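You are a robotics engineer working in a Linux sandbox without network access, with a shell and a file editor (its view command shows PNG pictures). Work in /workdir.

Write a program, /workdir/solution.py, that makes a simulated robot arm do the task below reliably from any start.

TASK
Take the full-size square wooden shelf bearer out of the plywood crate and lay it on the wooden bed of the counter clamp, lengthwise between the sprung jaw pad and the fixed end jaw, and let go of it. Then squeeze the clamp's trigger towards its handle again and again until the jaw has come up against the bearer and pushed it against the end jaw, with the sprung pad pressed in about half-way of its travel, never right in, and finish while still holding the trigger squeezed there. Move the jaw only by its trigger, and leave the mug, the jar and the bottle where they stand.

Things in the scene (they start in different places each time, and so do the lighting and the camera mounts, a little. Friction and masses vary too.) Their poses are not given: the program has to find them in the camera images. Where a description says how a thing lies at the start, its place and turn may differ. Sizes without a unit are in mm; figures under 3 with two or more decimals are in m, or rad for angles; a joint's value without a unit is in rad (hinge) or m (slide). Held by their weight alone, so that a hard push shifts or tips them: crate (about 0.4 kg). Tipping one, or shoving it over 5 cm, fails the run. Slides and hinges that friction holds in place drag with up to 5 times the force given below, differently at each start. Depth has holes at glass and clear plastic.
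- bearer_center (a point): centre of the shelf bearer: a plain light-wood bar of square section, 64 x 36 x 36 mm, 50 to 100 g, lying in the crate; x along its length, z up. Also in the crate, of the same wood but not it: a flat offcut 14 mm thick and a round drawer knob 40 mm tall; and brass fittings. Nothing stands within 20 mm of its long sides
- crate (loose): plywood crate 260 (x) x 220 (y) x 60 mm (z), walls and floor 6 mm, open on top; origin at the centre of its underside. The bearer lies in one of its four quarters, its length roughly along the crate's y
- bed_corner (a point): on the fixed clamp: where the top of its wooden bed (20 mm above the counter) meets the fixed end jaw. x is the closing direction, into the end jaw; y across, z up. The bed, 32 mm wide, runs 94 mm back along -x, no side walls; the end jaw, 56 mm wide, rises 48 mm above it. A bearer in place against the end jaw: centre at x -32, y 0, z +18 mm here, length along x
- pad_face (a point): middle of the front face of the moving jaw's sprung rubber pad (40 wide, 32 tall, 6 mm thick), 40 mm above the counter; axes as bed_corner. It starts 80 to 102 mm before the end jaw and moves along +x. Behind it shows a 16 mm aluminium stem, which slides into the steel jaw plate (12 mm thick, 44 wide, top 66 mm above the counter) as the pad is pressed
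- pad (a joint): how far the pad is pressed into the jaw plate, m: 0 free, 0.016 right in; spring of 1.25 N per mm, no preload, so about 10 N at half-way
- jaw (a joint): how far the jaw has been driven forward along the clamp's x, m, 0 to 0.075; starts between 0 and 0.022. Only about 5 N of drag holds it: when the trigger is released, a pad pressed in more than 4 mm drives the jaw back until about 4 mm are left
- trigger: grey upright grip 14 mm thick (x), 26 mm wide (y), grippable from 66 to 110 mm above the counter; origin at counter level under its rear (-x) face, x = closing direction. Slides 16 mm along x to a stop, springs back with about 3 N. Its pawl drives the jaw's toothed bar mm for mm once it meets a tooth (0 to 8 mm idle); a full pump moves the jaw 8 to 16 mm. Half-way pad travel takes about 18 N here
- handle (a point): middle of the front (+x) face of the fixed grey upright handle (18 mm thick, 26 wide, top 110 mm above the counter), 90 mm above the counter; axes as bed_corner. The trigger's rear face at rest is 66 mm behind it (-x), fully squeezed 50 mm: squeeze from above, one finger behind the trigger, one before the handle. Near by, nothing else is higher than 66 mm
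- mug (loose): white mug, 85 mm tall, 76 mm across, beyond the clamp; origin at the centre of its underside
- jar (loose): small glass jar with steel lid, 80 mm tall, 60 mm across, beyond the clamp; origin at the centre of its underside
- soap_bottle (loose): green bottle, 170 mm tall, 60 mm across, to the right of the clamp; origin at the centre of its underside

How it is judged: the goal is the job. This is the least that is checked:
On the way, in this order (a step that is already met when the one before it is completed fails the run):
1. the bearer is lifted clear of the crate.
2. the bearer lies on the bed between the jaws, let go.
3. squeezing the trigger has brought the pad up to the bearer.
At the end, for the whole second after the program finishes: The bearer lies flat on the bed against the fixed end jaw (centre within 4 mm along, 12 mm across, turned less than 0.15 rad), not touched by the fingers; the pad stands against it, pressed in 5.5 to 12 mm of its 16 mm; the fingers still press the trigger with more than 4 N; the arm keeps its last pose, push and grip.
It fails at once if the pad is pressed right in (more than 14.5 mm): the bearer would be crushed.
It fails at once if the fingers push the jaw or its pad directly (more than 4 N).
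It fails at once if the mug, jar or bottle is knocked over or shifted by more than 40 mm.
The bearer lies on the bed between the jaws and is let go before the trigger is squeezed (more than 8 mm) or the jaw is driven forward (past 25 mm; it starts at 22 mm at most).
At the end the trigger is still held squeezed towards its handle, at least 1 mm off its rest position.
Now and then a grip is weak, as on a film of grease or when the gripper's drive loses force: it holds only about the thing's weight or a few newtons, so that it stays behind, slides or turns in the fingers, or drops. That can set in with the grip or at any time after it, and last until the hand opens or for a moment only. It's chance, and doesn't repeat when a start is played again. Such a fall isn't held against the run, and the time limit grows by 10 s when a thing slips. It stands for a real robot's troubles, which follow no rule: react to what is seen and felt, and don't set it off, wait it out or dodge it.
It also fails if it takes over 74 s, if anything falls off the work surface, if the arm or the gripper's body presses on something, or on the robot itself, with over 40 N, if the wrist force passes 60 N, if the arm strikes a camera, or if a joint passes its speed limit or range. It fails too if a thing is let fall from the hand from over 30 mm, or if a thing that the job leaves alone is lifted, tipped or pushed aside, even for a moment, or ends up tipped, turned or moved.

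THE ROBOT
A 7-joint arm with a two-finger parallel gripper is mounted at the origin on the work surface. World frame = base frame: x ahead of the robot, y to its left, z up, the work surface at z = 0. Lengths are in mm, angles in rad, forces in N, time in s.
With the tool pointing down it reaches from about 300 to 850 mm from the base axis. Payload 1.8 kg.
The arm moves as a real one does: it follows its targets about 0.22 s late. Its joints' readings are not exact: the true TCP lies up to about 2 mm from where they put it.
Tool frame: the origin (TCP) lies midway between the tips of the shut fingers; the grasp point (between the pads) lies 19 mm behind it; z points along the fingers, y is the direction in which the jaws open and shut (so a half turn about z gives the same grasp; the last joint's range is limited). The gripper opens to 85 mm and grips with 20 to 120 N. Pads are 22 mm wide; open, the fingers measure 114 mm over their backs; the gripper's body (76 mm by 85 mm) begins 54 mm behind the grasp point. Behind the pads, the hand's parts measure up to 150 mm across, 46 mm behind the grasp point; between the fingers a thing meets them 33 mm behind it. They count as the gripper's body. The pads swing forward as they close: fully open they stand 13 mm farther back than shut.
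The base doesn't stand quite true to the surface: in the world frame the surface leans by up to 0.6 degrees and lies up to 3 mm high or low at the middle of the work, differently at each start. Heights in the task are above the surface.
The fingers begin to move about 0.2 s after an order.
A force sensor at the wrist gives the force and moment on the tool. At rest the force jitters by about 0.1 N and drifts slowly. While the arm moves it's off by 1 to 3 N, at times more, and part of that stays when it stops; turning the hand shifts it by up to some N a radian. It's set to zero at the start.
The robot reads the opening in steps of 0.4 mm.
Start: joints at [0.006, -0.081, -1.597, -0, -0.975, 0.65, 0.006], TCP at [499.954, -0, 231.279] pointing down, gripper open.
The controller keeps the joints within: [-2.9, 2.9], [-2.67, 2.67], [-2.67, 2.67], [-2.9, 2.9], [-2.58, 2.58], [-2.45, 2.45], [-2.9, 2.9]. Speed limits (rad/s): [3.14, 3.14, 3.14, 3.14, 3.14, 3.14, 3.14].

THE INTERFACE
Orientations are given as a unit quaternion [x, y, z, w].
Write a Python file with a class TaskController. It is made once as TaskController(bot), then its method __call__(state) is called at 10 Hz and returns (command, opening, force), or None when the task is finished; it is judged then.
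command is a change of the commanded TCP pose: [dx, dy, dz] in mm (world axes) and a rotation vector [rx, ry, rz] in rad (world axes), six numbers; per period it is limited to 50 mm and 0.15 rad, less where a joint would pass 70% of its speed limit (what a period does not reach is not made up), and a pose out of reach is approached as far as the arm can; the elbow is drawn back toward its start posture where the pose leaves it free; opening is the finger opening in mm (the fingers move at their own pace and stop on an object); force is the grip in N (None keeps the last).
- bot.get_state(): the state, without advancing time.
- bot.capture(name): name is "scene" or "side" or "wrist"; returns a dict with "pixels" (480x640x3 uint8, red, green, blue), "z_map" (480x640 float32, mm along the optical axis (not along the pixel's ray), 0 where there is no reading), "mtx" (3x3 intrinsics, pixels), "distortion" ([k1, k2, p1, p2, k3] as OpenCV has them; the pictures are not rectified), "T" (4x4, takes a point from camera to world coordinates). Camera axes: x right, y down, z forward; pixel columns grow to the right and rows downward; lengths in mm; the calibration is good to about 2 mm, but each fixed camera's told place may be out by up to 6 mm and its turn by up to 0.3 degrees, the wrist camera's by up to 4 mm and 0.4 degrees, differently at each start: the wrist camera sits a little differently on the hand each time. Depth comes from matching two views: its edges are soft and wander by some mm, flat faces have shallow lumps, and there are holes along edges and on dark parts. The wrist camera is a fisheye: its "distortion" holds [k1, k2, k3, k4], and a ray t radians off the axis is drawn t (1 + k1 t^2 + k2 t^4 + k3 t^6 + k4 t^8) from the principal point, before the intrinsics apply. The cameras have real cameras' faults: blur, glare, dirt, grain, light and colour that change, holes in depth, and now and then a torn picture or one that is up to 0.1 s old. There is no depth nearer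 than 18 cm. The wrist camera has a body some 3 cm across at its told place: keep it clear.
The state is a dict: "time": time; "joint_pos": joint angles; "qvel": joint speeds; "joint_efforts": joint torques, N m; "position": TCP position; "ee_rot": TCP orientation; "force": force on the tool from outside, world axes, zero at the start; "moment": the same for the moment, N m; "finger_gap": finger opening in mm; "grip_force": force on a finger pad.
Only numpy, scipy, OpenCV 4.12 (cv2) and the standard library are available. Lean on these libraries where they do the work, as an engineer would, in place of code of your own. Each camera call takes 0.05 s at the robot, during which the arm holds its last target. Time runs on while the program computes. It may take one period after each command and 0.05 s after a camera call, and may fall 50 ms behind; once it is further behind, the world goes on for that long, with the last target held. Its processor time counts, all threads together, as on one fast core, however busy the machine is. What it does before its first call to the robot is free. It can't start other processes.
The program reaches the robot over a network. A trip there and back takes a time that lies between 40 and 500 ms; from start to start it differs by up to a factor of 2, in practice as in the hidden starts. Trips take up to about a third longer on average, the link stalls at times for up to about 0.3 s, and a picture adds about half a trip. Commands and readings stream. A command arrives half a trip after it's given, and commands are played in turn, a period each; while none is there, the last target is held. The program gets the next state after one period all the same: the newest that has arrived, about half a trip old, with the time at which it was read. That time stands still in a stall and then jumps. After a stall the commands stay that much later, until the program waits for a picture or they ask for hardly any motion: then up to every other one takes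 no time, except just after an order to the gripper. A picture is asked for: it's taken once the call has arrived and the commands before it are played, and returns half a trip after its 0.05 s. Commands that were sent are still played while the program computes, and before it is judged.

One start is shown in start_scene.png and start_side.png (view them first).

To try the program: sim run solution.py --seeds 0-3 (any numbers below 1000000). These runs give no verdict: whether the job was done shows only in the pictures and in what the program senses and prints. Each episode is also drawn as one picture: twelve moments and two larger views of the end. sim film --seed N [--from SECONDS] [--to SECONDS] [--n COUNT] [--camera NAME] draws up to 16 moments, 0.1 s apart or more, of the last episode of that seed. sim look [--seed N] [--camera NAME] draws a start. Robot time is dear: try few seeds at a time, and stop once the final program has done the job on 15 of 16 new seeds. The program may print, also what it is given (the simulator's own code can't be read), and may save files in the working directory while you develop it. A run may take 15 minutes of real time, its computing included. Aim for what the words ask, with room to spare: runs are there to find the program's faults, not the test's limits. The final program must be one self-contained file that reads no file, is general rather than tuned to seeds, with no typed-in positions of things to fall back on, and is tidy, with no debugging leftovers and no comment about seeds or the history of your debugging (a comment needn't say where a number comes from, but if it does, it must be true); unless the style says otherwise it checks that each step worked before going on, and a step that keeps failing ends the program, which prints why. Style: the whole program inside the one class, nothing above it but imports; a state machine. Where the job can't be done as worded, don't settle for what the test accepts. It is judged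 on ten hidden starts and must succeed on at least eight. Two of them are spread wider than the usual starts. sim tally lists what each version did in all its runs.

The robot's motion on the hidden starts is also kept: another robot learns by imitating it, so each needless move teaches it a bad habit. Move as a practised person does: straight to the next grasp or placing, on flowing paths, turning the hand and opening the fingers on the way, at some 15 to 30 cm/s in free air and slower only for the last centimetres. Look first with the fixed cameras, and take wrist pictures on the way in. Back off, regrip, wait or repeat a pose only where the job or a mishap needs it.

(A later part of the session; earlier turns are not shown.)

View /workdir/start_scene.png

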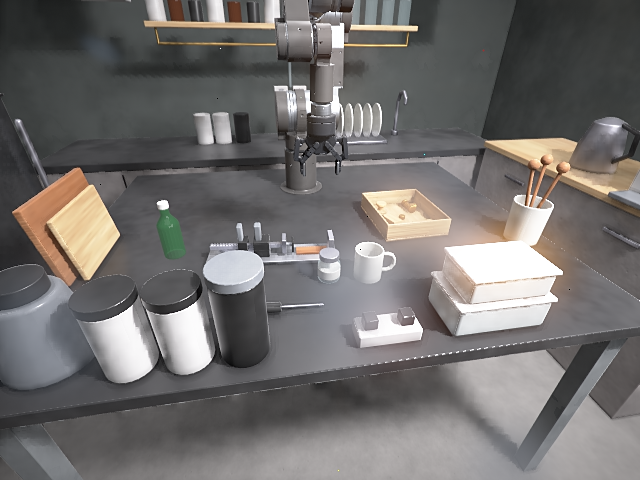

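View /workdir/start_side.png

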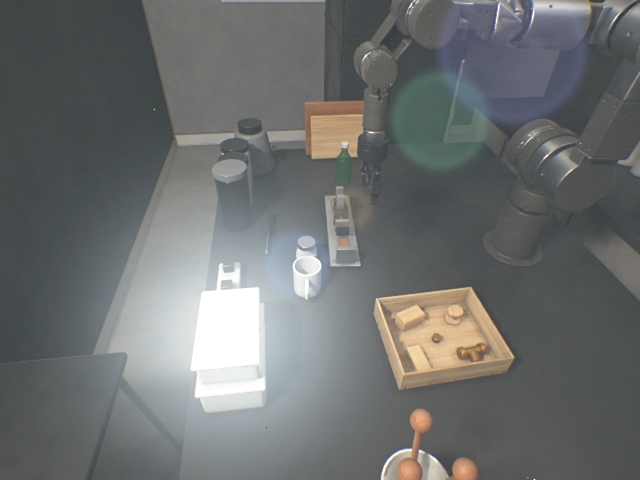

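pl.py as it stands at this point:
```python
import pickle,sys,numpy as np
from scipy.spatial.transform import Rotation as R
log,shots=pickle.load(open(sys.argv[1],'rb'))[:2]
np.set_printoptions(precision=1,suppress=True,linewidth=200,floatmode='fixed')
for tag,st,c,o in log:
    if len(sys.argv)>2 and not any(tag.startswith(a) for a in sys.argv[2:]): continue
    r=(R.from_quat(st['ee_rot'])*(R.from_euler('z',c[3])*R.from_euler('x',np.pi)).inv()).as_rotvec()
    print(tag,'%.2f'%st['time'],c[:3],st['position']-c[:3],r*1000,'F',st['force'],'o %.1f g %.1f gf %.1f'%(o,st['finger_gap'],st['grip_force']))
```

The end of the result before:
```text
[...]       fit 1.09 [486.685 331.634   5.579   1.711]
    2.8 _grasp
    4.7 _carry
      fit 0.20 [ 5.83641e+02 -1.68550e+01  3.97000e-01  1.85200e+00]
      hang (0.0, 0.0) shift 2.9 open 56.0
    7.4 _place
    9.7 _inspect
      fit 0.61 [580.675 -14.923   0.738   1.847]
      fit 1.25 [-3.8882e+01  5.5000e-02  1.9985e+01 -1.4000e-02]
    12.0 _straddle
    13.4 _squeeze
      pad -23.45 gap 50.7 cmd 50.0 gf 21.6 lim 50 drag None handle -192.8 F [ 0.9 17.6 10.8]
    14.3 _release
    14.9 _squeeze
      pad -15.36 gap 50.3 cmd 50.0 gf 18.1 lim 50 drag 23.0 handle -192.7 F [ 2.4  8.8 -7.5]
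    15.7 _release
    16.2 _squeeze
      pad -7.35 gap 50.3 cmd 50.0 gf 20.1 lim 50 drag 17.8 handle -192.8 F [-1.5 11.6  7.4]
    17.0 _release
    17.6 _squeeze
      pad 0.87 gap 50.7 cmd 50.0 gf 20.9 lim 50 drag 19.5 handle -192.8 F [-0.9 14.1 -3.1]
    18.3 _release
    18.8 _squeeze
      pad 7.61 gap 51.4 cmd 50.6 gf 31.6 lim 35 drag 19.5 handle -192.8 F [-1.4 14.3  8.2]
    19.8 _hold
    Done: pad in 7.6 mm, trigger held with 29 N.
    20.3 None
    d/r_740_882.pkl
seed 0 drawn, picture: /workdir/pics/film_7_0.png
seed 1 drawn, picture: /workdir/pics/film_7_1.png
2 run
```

View /workdir/pics/film_7_0.png

```bash
cd /workdir; python3 pl.py d/r_735_863.pkl place straddle squeeze release hold;  python3 pl.py d/r_740_882.pkl squeeze release hold | tail -45
```

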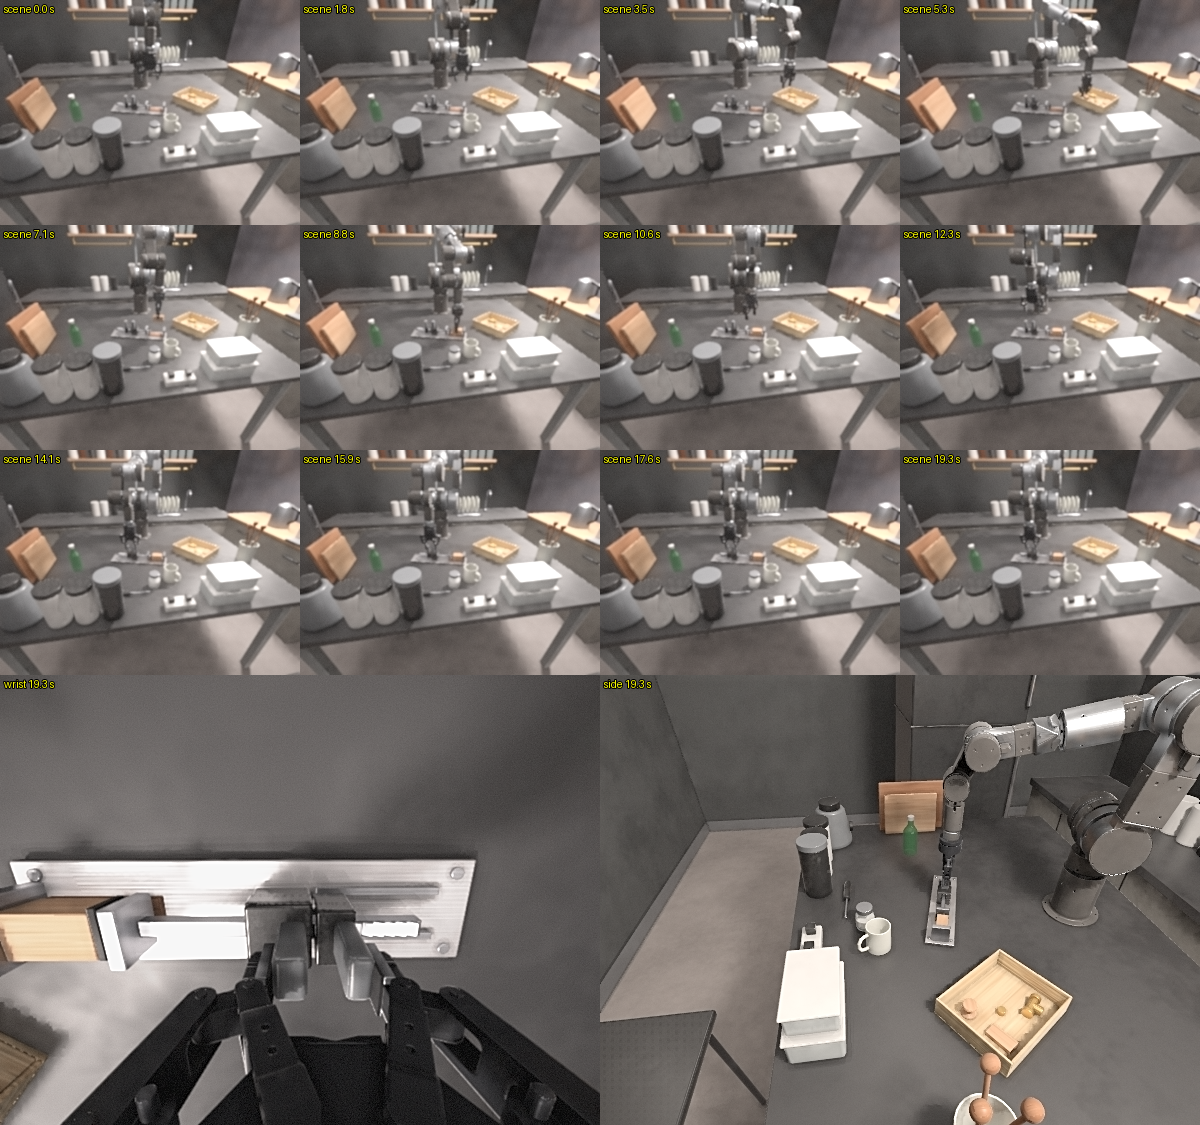

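```text
place 7.11 [474.1  59.1 131.6] [0.5 3.1 9.6] [ 0.5 -3.8 -2.8] F [-8.6 -3.6 -0.4] o 0.0 g 35.2 gf 36.4
place 7.40 [474.0  58.5 123.1] [ 0.2  1.4 12.6] [ 0.1 -0.6  0.6] F [-8.5 -3.9 -0.4] o 0.0 g 35.2 gf 36.4
place 7.50 [474.0  57.7 109.7] [ 0.3  2.0 25.5] [ 0.1 -0.5  0.4] F [-8.5 -4.1 -0.5] o 0.0 g 35.2 gf 36.4
place 7.60 [473.9  56.9  95.2] [ 0.7  2.5 38.6] [ 0.2 -1.3  0.3] F [-8.5 -3.8 -0.4] o 0.0 g 35.2 gf 36.4
place 7.70 [473.9  56.6  83.1] [ 1.0  2.6 46.2] [ 0.3 -2.1  0.2] F [-8.6 -3.6 -0.4] o 0.0 g 35.2 gf 36.4
place 7.80 [473.9  56.5  72.6] [ 0.9  2.0 47.6] [ 0.2 -1.5  0.1] F [-8.1 -3.3 -0.0] o 0.0 g 35.2 gf 36.4
place 7.90 [473.9  56.5  62.6] [ 0.2  1.2 45.1] [-0.0  0.4 -0.1] F [-8.5 -3.0  0.2] o 0.0 g 35.2 gf 36.4
place 8.00 [473.9  56.5  53.7] [-0.4  0.6 41.1] [-0.2  1.9 -0.2] F [-9.3 -4.3 -0.7] o 0.0 g 35.2 gf 36.4
place 8.10 [473.9  56.5  47.7] [-0.3  0.2 35.7] [-0.2  1.6 -0.2] F [-8.4 -3.9 -0.1] o 0.0 g 35.2 gf 36.4
place 8.20 [473.9  56.5  44.9] [ 0.0  0.1 28.0] [-0.1  0.7 -0.1] F [-9.2 -3.6 -0.4] o 0.0 g 35.2 gf 36.4
place 8.30 [473.9  56.5  44.4] [ 0.0  0.1 18.9] [-0.1  0.6 -0.1] F [-7.9 -4.3 -0.6] o 0.0 g 35.2 gf 36.4
place 8.40 [473.9  56.5  44.1] [-0.2  0.0 11.0] [-0.1  1.0 -0.1] F [-8.5 -4.3 -0.1] o 0.0 g 35.2 gf 36.4
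place 8.50 [473.9  56.5  43.3] [-0.3  0.0  6.3] [-0.1  1.1 -0.0] F [-8.4 -3.9 -0.9] o 0.0 g 35.2 gf 36.4
place 8.60 [473.9  56.5  42.0] [-0.0  0.0  4.8] [-0.2  0.4  0.0] F [-8.4 -4.1 -0.9] o 0.0 g 35.2 gf 36.4
place 8.70 [473.9  56.5  40.4] [ 0.4 -0.1  5.2] [-0.4 -0.6  0.1] F [-8.5 -4.2 -0.5] o 0.0 g 35.2 gf 36.4
place 8.80 [473.9  56.5  38.8] [ 0.5 -0.1  5.9] [-0.3 -1.0  0.1] F [-8.3 -4.0 -0.6] o 0.0 g 35.2 gf 36.4
place 8.90 [473.9  56.5  37.2] [ 0.4 -0.1  6.3] [-0.3 -0.9  0.2] F [-8.5 -4.1 -0.6] o 0.0 g 35.2 gf 36.4
place 8.99 [473.9  56.5  35.6] [ 0.3 -0.1  6.6] [-0.4 -0.6  0.2] F [-8.6 -4.3 -0.1] o 0.0 g 35.2 gf 36.4
place 9.10 [473.9  56.5  40.8] [ 0.2 -0.2  0.0] [-0.5  0.0  0.2] F [-10.1  -4.1   3.7] o 54.0 g 35.2 gf 36.9
place 9.20 [473.9  56.5  40.8] [ 0.8 -0.2 -0.1] [-0.6 -0.6  0.2] F [-11.3  -4.7  11.6] o 54.0 g 35.2 gf 37.8
place 9.30 [473.9  56.5  40.8] [ 0.8 -0.2 -0.1] [-0.8  0.3  0.2] F [-13.2  -4.9  20.1] o 54.0 g 35.2 gf 38.9
place 9.40 [473.9  56.5  40.8] [ 1.0 -0.2 -0.2] [-0.7 -0.4  0.3] F [-12.6  -4.7   7.1] o 54.0 g 35.9 gf 14.7
straddle 11.70 [429.8 -92.3 163.0] [ 1.9  2.9 10.1] [-1.3 -4.3 15.3] F [ 1.9 -1.1  0.4] o 85.0 g 84.8 gf 0.0
straddle 11.99 [428.1 -98.5 157.5] [2.3 8.4 9.1] [-0.6 -0.9  0.3] F [ 2.2 -0.5  0.1] o 85.0 g 84.8 gf 0.0
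straddle 12.08 [ 425.5 -107.5  148.2] [ 4.8 17.2 17.6] [-0.5 -0.4 -1.6] F [ 2.3 -0.4  0.0] o 85.0 g 84.8 gf 0.0
straddle 12.19 [ 423.4 -115.0  136.8] [ 7.0 23.5 27.7] [-0.5 -0.8 -4.1] F [ 2.2 -0.5  0.3] o 85.0 g 84.8 gf 0.0
straddle 12.29 [ 422.4 -118.3  125.1] [ 7.1 23.4 36.2] [-0.5 -1.0 -3.5] F [2.2 0.0 0.1] o 85.0 g 84.8 gf 0.0
straddle 12.39 [ 422.2 -119.0  113.1] [ 5.7 18.1 42.2] [-0.6 -0.9 -2.8] F [ 1.5  0.2 -0.1] o 85.0 g 84.8 gf 0.0
straddle 12.49 [ 422.2 -119.0  101.1] [ 3.5 11.0 45.2] [-0.6 -0.1 -2.5] F [1.5 0.6 0.2] o 85.0 g 84.8 gf 0.0
straddle 12.59 [ 422.2 -119.0   90.2] [ 1.6  5.4 45.4] [-0.4  0.8 -2.3] F [ 1.8 -0.2  0.1] o 85.0 g 84.8 gf 0.0
straddle 12.69 [ 422.2 -119.0   82.3] [ 0.6  2.2 42.0] [-0.3  0.9 -1.7] F [ 1.6 -1.2  0.1] o 85.0 g 84.8 gf 0.0
straddle 12.79 [ 422.2 -119.0   78.4] [ 0.3  0.7 34.3] [-0.3  0.8 -0.9] F [ 1.4 -0.1  0.0] o 85.0 g 84.8 gf 0.0
straddle 12.89 [ 422.2 -119.0   77.5] [ 0.0  0.3 23.8] [-0.2  1.0 -0.2] F [ 1.6 -0.9 -0.2] o 85.0 g 84.8 gf 0.0
straddle 12.98 [ 422.2 -119.0   77.5] [-0.3  0.2 14.7] [0.0 1.5 0.1] F [ 2.2 -1.2  0.3] o 85.0 g 84.8 gf 0.0
straddle 13.09 [ 422.2 -119.0   77.5] [-0.4  0.1  6.9] [0.0 1.7 0.3] F [ 2.5 -0.3 -0.3] o 68.0 g 84.8 gf 0.0
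squeeze 13.19 [ 422.3 -118.7   77.6] [-0.3 -0.3  3.0] [-0.1  1.0  0.3] F [ 2.1 -0.3  0.0] o 65.4 g 84.8 gf 0.0
squeeze 13.29 [ 422.7 -117.5   78.2] [-0.3 -1.7  0.8] [-0.4 -0.0  0.3] F [ 2.1 -0.6 -0.2] o 62.9 g 84.8 gf 0.0
squeeze 13.39 [ 423.0 -116.2   78.8] [-0.5 -3.0 -0.4] [-0.6 -0.6  0.2] F [ 2.2 -0.6  0.0] o 60.3 g 84.5 gf 0.0
squeeze 13.49 [ 423.4 -115.0   79.4] [-0.9 -4.2 -1.3] [-0.6 -0.5  0.3] F [ 1.7 -0.5  0.1] o 57.7 g 71.8 gf 0.0
squeeze 13.59 [ 423.8 -113.8   80.0] [-1.4 -6.1 -1.7] [-1.6 -0.1 -0.1] F [ 0.5 -3.7  2.5] o 55.1 g 64.8 gf 1.5
squeeze 13.69 [ 424.1 -112.5   80.6] [-1.5 -6.4 -1.8] [ 0.1 -0.3 -1.9] F [ 0.1  1.5 19.6] o 52.6 g 62.7 gf 22.3
squeeze 13.79 [ 424.5 -111.3   81.2] [-1.5 -6.4 -1.9] [ 1.0 -0.2 -2.0] F [-2.0  1.9 27.0] o 50.0 g 60.2 gf 23.1
squeeze 13.89 [ 424.5 -111.3   81.2] [-1.1 -5.1 -1.3] [ 1.5  0.1 -2.1] F [-2.8  2.3 32.0] o 50.0 g 57.7 gf 22.8
squeeze 13.99 [ 424.5 -111.3   81.2] [-0.8 -3.9 -0.8] [ 1.7  0.4 -2.3] F [-3.7  2.5 37.3] o 50.0 g 54.9 gf 23.0
squeeze 14.09 [ 424.5 -111.3   81.2] [-0.4 -2.7 -0.4] [ 1.9  0.5 -2.6] F [-3.6  3.1 40.5] o 50.0 g 52.4 gf 23.9
release 14.18 [ 423.8 -113.4   80.2] [0.6 0.5 0.9] [ 2.2  0.4 -2.7] F [-2.5  4.2 32.4] o 54.5 g 50.3 gf 16.7
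release 14.48 [ 423.2 -115.6   79.1] [1.2 2.7 1.9] [ 1.2  0.6 -2.8] F [-3.1  0.5 30.3] o 59.0 g 50.3 gf 15.2
release 14.58 [ 422.6 -117.8   78.1] [1.9 4.8 3.0] [ 1.2  0.6 -2.8] F [-3.0  0.5 30.1] o 63.5 g 50.3 gf 15.2
release 14.68 [ 422.6 -117.8   78.1] [2.2 4.4 2.5] [-0.0 -0.9 -2.8] F [-0.5 -2.0  3.6] o 63.5 g 51.7 gf 0.0
squeeze 14.78 [ 423.0 -116.5   78.7] [-1.1  3.5 -1.6] [ 2.1  4.4 -1.3] F [ 0.8 -2.3 -2.2] o 60.8 g 54.6 gf 0.8
squeeze 14.88 [ 423.3 -115.2   79.3] [ 0.4 -0.1 -0.9] [ 0.3 -0.8  0.4] F [ 1.8 -3.5  1.2] o 58.1 g 59.5 gf 1.3
squeeze 14.98 [ 423.7 -113.9   80.0] [-0.9 -2.3 -1.8] [ 0.9  0.5 -0.4] F [ 1.2 -1.8 -1.3] o 55.4 g 63.4 gf 0.8
squeeze 15.08 [ 424.1 -112.6   80.6] [-1.3 -3.9 -2.4] [ 0.6  0.5 -0.2] F [ 0.9 -2.3  1.2] o 52.7 g 63.0 gf 0.7
squeeze 15.18 [ 424.5 -111.3   81.2] [-1.6 -5.4 -3.0] [ 0.3  0.4 -0.3] F [ 0.7 -3.1  1.6] o 50.0 g 60.2 gf 0.9
squeeze 15.28 [ 424.5 -111.3   81.2] [-1.5 -5.2 -2.6] [ 0.6  0.5 -1.8] F [-0.4 -2.8 15.3] o 50.0 g 57.7 gf 21.2
squeeze 15.38 [ 424.5 -111.3   81.2] [-1.2 -3.9 -2.1] [ 1.2  0.8 -1.8] F [-1.1 -0.6 22.7] o 50.0 g 55.3 gf 22.2
squeeze 15.48 [ 424.5 -111.3   81.2] [-0.8 -2.6 -1.6] [ 1.4  0.6 -1.9] F [-1.4  0.2 23.8] o 50.0 g 52.4 gf 22.6
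release 15.58 [ 423.8 -113.4   80.2] [ 0.2  0.6 -0.1] [ 1.5  0.3 -1.7] F [-0.4  1.2 15.4] o 54.5 g 50.3 gf 16.5
release 15.87 [ 423.2 -115.6   79.1] [0.8 2.8 1.0] [ 0.6  0.4 -1.8] F [-1.0 -2.1 14.7] o 59.0 g 50.3 gf 15.2
release 15.97 [ 422.6 -117.8   78.1] [1.4 5.0 2.0] [ 0.6  0.4 -1.8] F [-0.9 -2.2 14.7] o 63.5 g 50.3 gf 15.2
release 16.07 [ 422.6 -117.8   78.1] [1.5 4.9 1.9] [ 0.2  0.1 -2.5] F [-0.1 -3.1  3.0] o 63.5 g 51.0 gf 2.6
squeeze 16.17 [ 422.8 -117.0   78.5] [0.4 4.1 0.0] [ 1.3  1.4 -0.2] F [ 1.8 -1.8 -0.4] o 61.8 g 54.9 gf 0.0
squeeze 16.26 [ 423.1 -116.2   78.8] [ 0.1  1.7 -0.1] [1.0 0.7 0.5] F [ 1.9 -2.1  0.9] o 60.1 g 59.1 gf 0.6
squeeze 16.37 [ 423.3 -115.4   79.2] [-0.7 -0.5 -0.6] [1.0 0.9 0.1] F [ 1.3 -2.4 -1.3] o 58.5 g 63.4 gf 0.8
squeeze 16.40 [ 423.5 -114.5   79.6] [-0.9 -1.5 -0.9] [1.1 0.8 0.0] F [ 0.9 -1.9 -1.0] o 56.8 g 63.4 gf 0.7
squeeze 16.56 [ 423.8 -113.7   80.0] [-1.2 -2.7 -1.2] [ 0.7  0.9 -0.2] F [ 0.4 -2.9  2.1] o 55.1 g 62.0 gf 1.4
squeeze 16.67 [ 424.0 -112.9   80.4] [-1.4 -3.6 -1.5] [ 0.5  0.6 -0.2] F [ 0.4 -2.7  2.7] o 53.4 g 60.2 gf 1.4
squeeze 16.77 [ 424.2 -112.1   80.8] [-1.6 -4.6 -1.8] [ 0.3  0.5 -1.4] F [ 0.0 -2.9 -0.5] o 51.8 g 58.8 gf 7.0
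squeeze 16.87 [ 424.5 -111.3   81.2] [-1.6 -4.8 -1.9] [ 1.1  0.5 -2.0] F [-0.1 -0.2 13.1] o 50.1 g 57.4 gf 16.5
squeeze 16.97 [ 424.5 -111.3   81.2] [-1.4 -4.0 -1.5] [ 1.0  0.7 -1.9] F [-1.6 -0.5 15.1] o 50.1 g 55.6 gf 18.6
squeeze 17.07 [ 424.5 -111.3   81.2] [-1.2 -3.3 -1.2] [ 1.0  0.8 -1.8] F [-2.4 -0.5 18.5] o 50.1 g 54.2 gf 20.6
squeeze 17.17 [ 424.5 -111.3   81.2] [-0.9 -2.5 -0.9] [ 0.9  1.0 -1.7] F [-3.3  0.0 21.7] o 50.1 g 52.4 gf 22.6
hold 17.27 [ 424.5 -111.3   81.2] [-0.7 -1.7 -0.6] [ 1.1  1.3 -1.7] F [-3.6  0.2 22.0] o 50.1 g 50.7 gf 24.7
hold 17.62 [ 424.5 -111.3   81.2] [-0.7 -1.6 -0.5] [ 0.3  1.6 -1.9] F [-3.9 -2.7 18.6] o 50.1 g 50.7 gf 23.7
hold 17.73 [ 424.5 -111.3   81.2] [-0.7 -1.6 -0.5] [ 0.3  1.6 -1.9] F [-4.1 -2.7 18.5] o 50.1 g 50.7 gf 23.7
squeeze 15.18 [ 640.2 -225.0   76.3] [ 0.7 -4.6 -3.6] [-0.9  0.2 -0.5] F [ 0.3 -1.9 -2.4] o 52.7 g 60.9 gf 1.3
squeeze 15.28 [ 639.9 -223.7   76.9] [ 0.8 -5.0 -3.7] [ 0.5  1.0 -0.9] F [0.7 1.9 2.1] o 50.0 g 58.4 gf 15.1
squeeze 15.38 [ 639.9 -223.7   76.9] [ 0.4 -3.8 -3.2] [ 2.6  1.9 -1.1] F [1.2 9.8 7.4] o 50.0 g 56.0 gf 20.1
squeeze 15.48 [ 639.9 -223.7   76.9] [ 0.0 -2.5 -2.6] [ 3.7  2.4 -1.6] F [ 1.8 12.5  3.4] o 50.0 g 53.2 gf 21.2
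squeeze 15.53 [ 639.9 -223.7   76.9] [ 0.0 -2.3 -2.5] [ 0.7  3.1 -0.6] F [-0.0 -0.3 -6.3] o 50.0 g 52.8 gf 14.4
release 15.68 [ 640.5 -225.9   75.9] [-1.0  1.2 -1.0] [ 2.9  2.9 -1.4] F [ 2.4  8.8 -7.5] o 54.5 g 50.3 gf 18.1
release 15.93 [ 641.1 -228.0   74.8] [-1.5  3.3  0.1] [ 1.0  1.0 -1.5] F [  4.3   1.8 -14.4] o 59.0 g 50.3 gf 15.1
release 16.02 [ 641.7 -230.2   73.8] [-2.2  5.5  1.2] [ 0.6  0.6 -1.5] F [  4.8   0.4 -16.3] o 63.5 g 50.3 gf 14.4
release 16.12 [ 641.7 -230.2   73.8] [-2.7  5.3  2.0] [ 0.7  2.5 -1.1] F [-0.3  0.2 -3.1] o 63.5 g 53.5 gf 0.9
squeeze 16.23 [ 641.3 -228.9   74.4] [-0.2  2.8  4.2] [-2.2 -2.9  1.2] F [ 1.1  0.1 -0.7] o 60.8 g 57.7 gf 0.9
squeeze 16.32 [ 641.0 -227.6   75.0] [0.1 1.3 2.9] [-1.5 -1.3  3.2] F [1.4 0.8 0.4] o 58.1 g 61.6 gf 0.0
squeeze 16.43 [ 640.6 -226.3   75.7] [ 1.0 -1.8  0.8] [-1.7 -1.3  2.2] F [ 1.5 -0.3  1.0] o 55.4 g 63.4 gf 0.6
squeeze 16.52 [ 640.2 -225.0   76.3] [ 1.7 -3.8 -0.5] [-2.2 -1.6  1.6] F [ 1.4 -1.8  1.9] o 52.7 g 61.2 gf 1.4
squeeze 16.62 [ 639.9 -223.7   76.9] [ 2.0 -4.8 -0.7] [-1.3 -1.2  0.6] F [1.8 0.4 3.6] o 50.0 g 58.8 gf 10.3
squeeze 16.72 [ 639.9 -223.7   76.9] [ 1.7 -3.7 -0.3] [ 1.1 -0.2  0.2] F [-0.1 10.9  2.5] o 50.0 g 56.3 gf 15.5
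squeeze 16.82 [ 639.9 -223.7   76.9] [ 1.2 -2.3  0.2] [ 3.6  1.5 -1.1] F [-0.2 15.2 13.8] o 50.0 g 53.5 gf 19.6
squeeze 16.92 [ 639.9 -223.7   76.9] [ 0.8 -1.1  0.7] [ 4.8  2.6 -1.1] F [-0.9 17.0  5.1] o 50.0 g 51.0 gf 19.3
release 17.02 [ 640.5 -225.9   75.9] [0.1 1.4 1.8] [ 4.0  2.6 -0.9] F [-1.5 11.6  7.4] o 54.5 g 50.3 gf 20.1
release 17.27 [ 641.1 -228.0   74.8] [-0.5  3.6  2.9] [ 3.4  2.4 -1.0] F [-1.2  9.2  6.7] o 59.0 g 50.3 gf 19.2
release 17.38 [ 641.7 -230.2   73.8] [-1.1  5.7  3.9] [ 3.3  2.4 -1.0] F [-1.4  8.8  6.5] o 63.5 g 50.3 gf 19.0
release 17.48 [ 641.7 -230.2   73.8] [-0.2  4.3  3.3] [ 0.5 -0.6 -1.4] F [2.5 0.2 1.3] o 63.5 g 53.9 gf 1.6
squeeze 17.57 [ 641.3 -228.9   74.4] [-0.0  2.8  2.4] [0.5 0.1 0.2] F [ 0.8  0.1 -0.8] o 60.8 g 58.4 gf 1.1
squeeze 17.68 [ 641.0 -227.6   75.0] [ 0.3 -0.5  0.0] [ 0.2 -0.3  0.5] F [ 2.8 -0.7  0.9] o 58.1 g 63.0 gf 0.9
squeeze 17.77 [ 640.6 -226.3   75.7] [-0.5 -2.2 -2.5] [1.3 2.8 0.1] F [ 2.0 -0.5  1.4] o 55.4 g 63.4 gf 0.9
squeeze 17.88 [ 640.2 -225.0   76.3] [-0.1 -3.7 -2.9] [ 0.9  2.8 -0.1] F [ 1.8 -1.4  0.7] o 52.7 g 60.9 gf 1.4
squeeze 17.98 [ 639.9 -223.7   76.9] [ 0.3 -5.1 -3.3] [ 0.9  2.4 -0.8] F [ 1.5  0.0 -4.3] o 50.0 g 58.4 gf 14.6
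squeeze 18.07 [ 639.9 -223.7   76.9] [-0.0 -3.8 -2.8] [ 2.6  3.7 -0.8] F [-0.4  6.7  6.5] o 50.0 g 56.0 gf 17.1
squeeze 18.17 [ 639.9 -223.7   76.9] [-0.4 -2.7 -2.3] [ 4.5  4.2 -1.7] F [-0.4 12.5  1.3] o 50.0 g 53.5 gf 20.0
release 18.27 [ 640.5 -225.9   75.9] [-1.4  0.8 -0.7] [ 5.1  5.1 -1.5] F [-0.9 14.1 -3.1] o 54.5 g 50.7 gf 20.9
release 18.52 [ 641.1 -228.0   74.8] [-2.0  3.2  0.4] [ 2.2  3.6 -1.4] F [-1.3  3.7 -4.1] o 59.0 g 50.3 gf 17.6
release 18.62 [ 641.7 -230.2   73.8] [-2.6  5.4  1.5] [ 1.9  2.8 -1.6] F [-0.6  2.9 -5.8] o 63.5 g 50.3 gf 17.2
release 18.72 [ 641.7 -230.2   73.8] [-1.2  4.5  2.0] [ 0.0 -0.9 -2.1] F [ 1.0 -0.5 -1.1] o 63.5 g 53.9 gf 0.5
squeeze 18.81 [ 641.5 -229.4   74.2] [-0.2  3.3  2.5] [-1.2 -3.0 -0.2] F [ 1.1  0.1 -0.8] o 61.9 g 57.7 gf 0.7
squeeze 18.91 [ 641.3 -228.6   74.5] [0.3 2.0 1.7] [-1.6 -2.9  1.8] F [ 1.4 -1.8 -2.6] o 60.3 g 62.3 gf 1.6
squeeze 19.02 [ 641.0 -227.9   74.9] [ 1.1 -0.2  0.6] [-1.7 -3.0  1.8] F [ 0.7 -0.3  1.0] o 58.7 g 63.4 gf 0.7
squeeze 19.12 [ 640.8 -227.1   75.3] [ 1.8 -1.9 -0.0] [-2.1 -3.5  1.3] F [ 1.0 -1.2  1.5] o 57.0 g 62.0 gf 1.0
squeeze 19.22 [ 640.6 -226.3   75.7] [ 2.0 -2.7 -0.2] [-1.8 -3.5  1.1] F [ 1.6 -0.6  1.7] o 55.4 g 60.5 gf 1.3
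squeeze 19.32 [ 640.4 -225.5   76.0] [ 2.1 -2.8 -0.3] [-0.9 -2.6  0.9] F [2.2 1.2 2.2] o 53.8 g 58.8 gf 7.2
squeeze 19.42 [ 640.2 -224.7   76.4] [ 2.1 -3.0 -0.4] [ 0.3 -1.9  0.4] F [1.2 5.4 8.9] o 52.2 g 57.4 gf 19.3
squeeze 19.52 [ 639.9 -224.0   76.8] [ 2.1 -3.1 -0.5] [ 1.5 -0.9  0.2] F [-0.0  9.9 11.7] o 50.6 g 56.0 gf 23.2
squeeze 19.62 [ 639.9 -224.0   76.8] [ 1.9 -2.4 -0.2] [ 2.6 -0.0 -0.3] F [-0.5 13.3 13.8] o 50.6 g 54.6 gf 26.7
squeeze 19.72 [ 639.9 -224.0   76.8] [ 1.6 -1.6  0.1] [ 2.9  0.5 -0.2] F [-1.3 14.1 10.3] o 50.6 g 52.8 gf 29.3
hold 19.82 [ 639.9 -224.0   76.8] [ 1.4 -0.9  0.4] [ 3.2  1.1 -0.0] F [-1.4 14.3  8.2] o 50.6 g 51.4 gf 31.6
hold 20.05 [ 639.9 -224.0   76.8] [ 1.4 -0.8  0.5] [ 2.2  0.8 -0.1] F [-1.2 10.9  5.9] o 50.6 g 51.0 gf 29.4
hold 20.16 [ 639.9 -224.0   76.8] [ 1.4 -0.8  0.5] [ 2.2  0.8 -0.1] F [-1.1 10.8  6.1] o 50.6 g 51.0 gf 29.3
```

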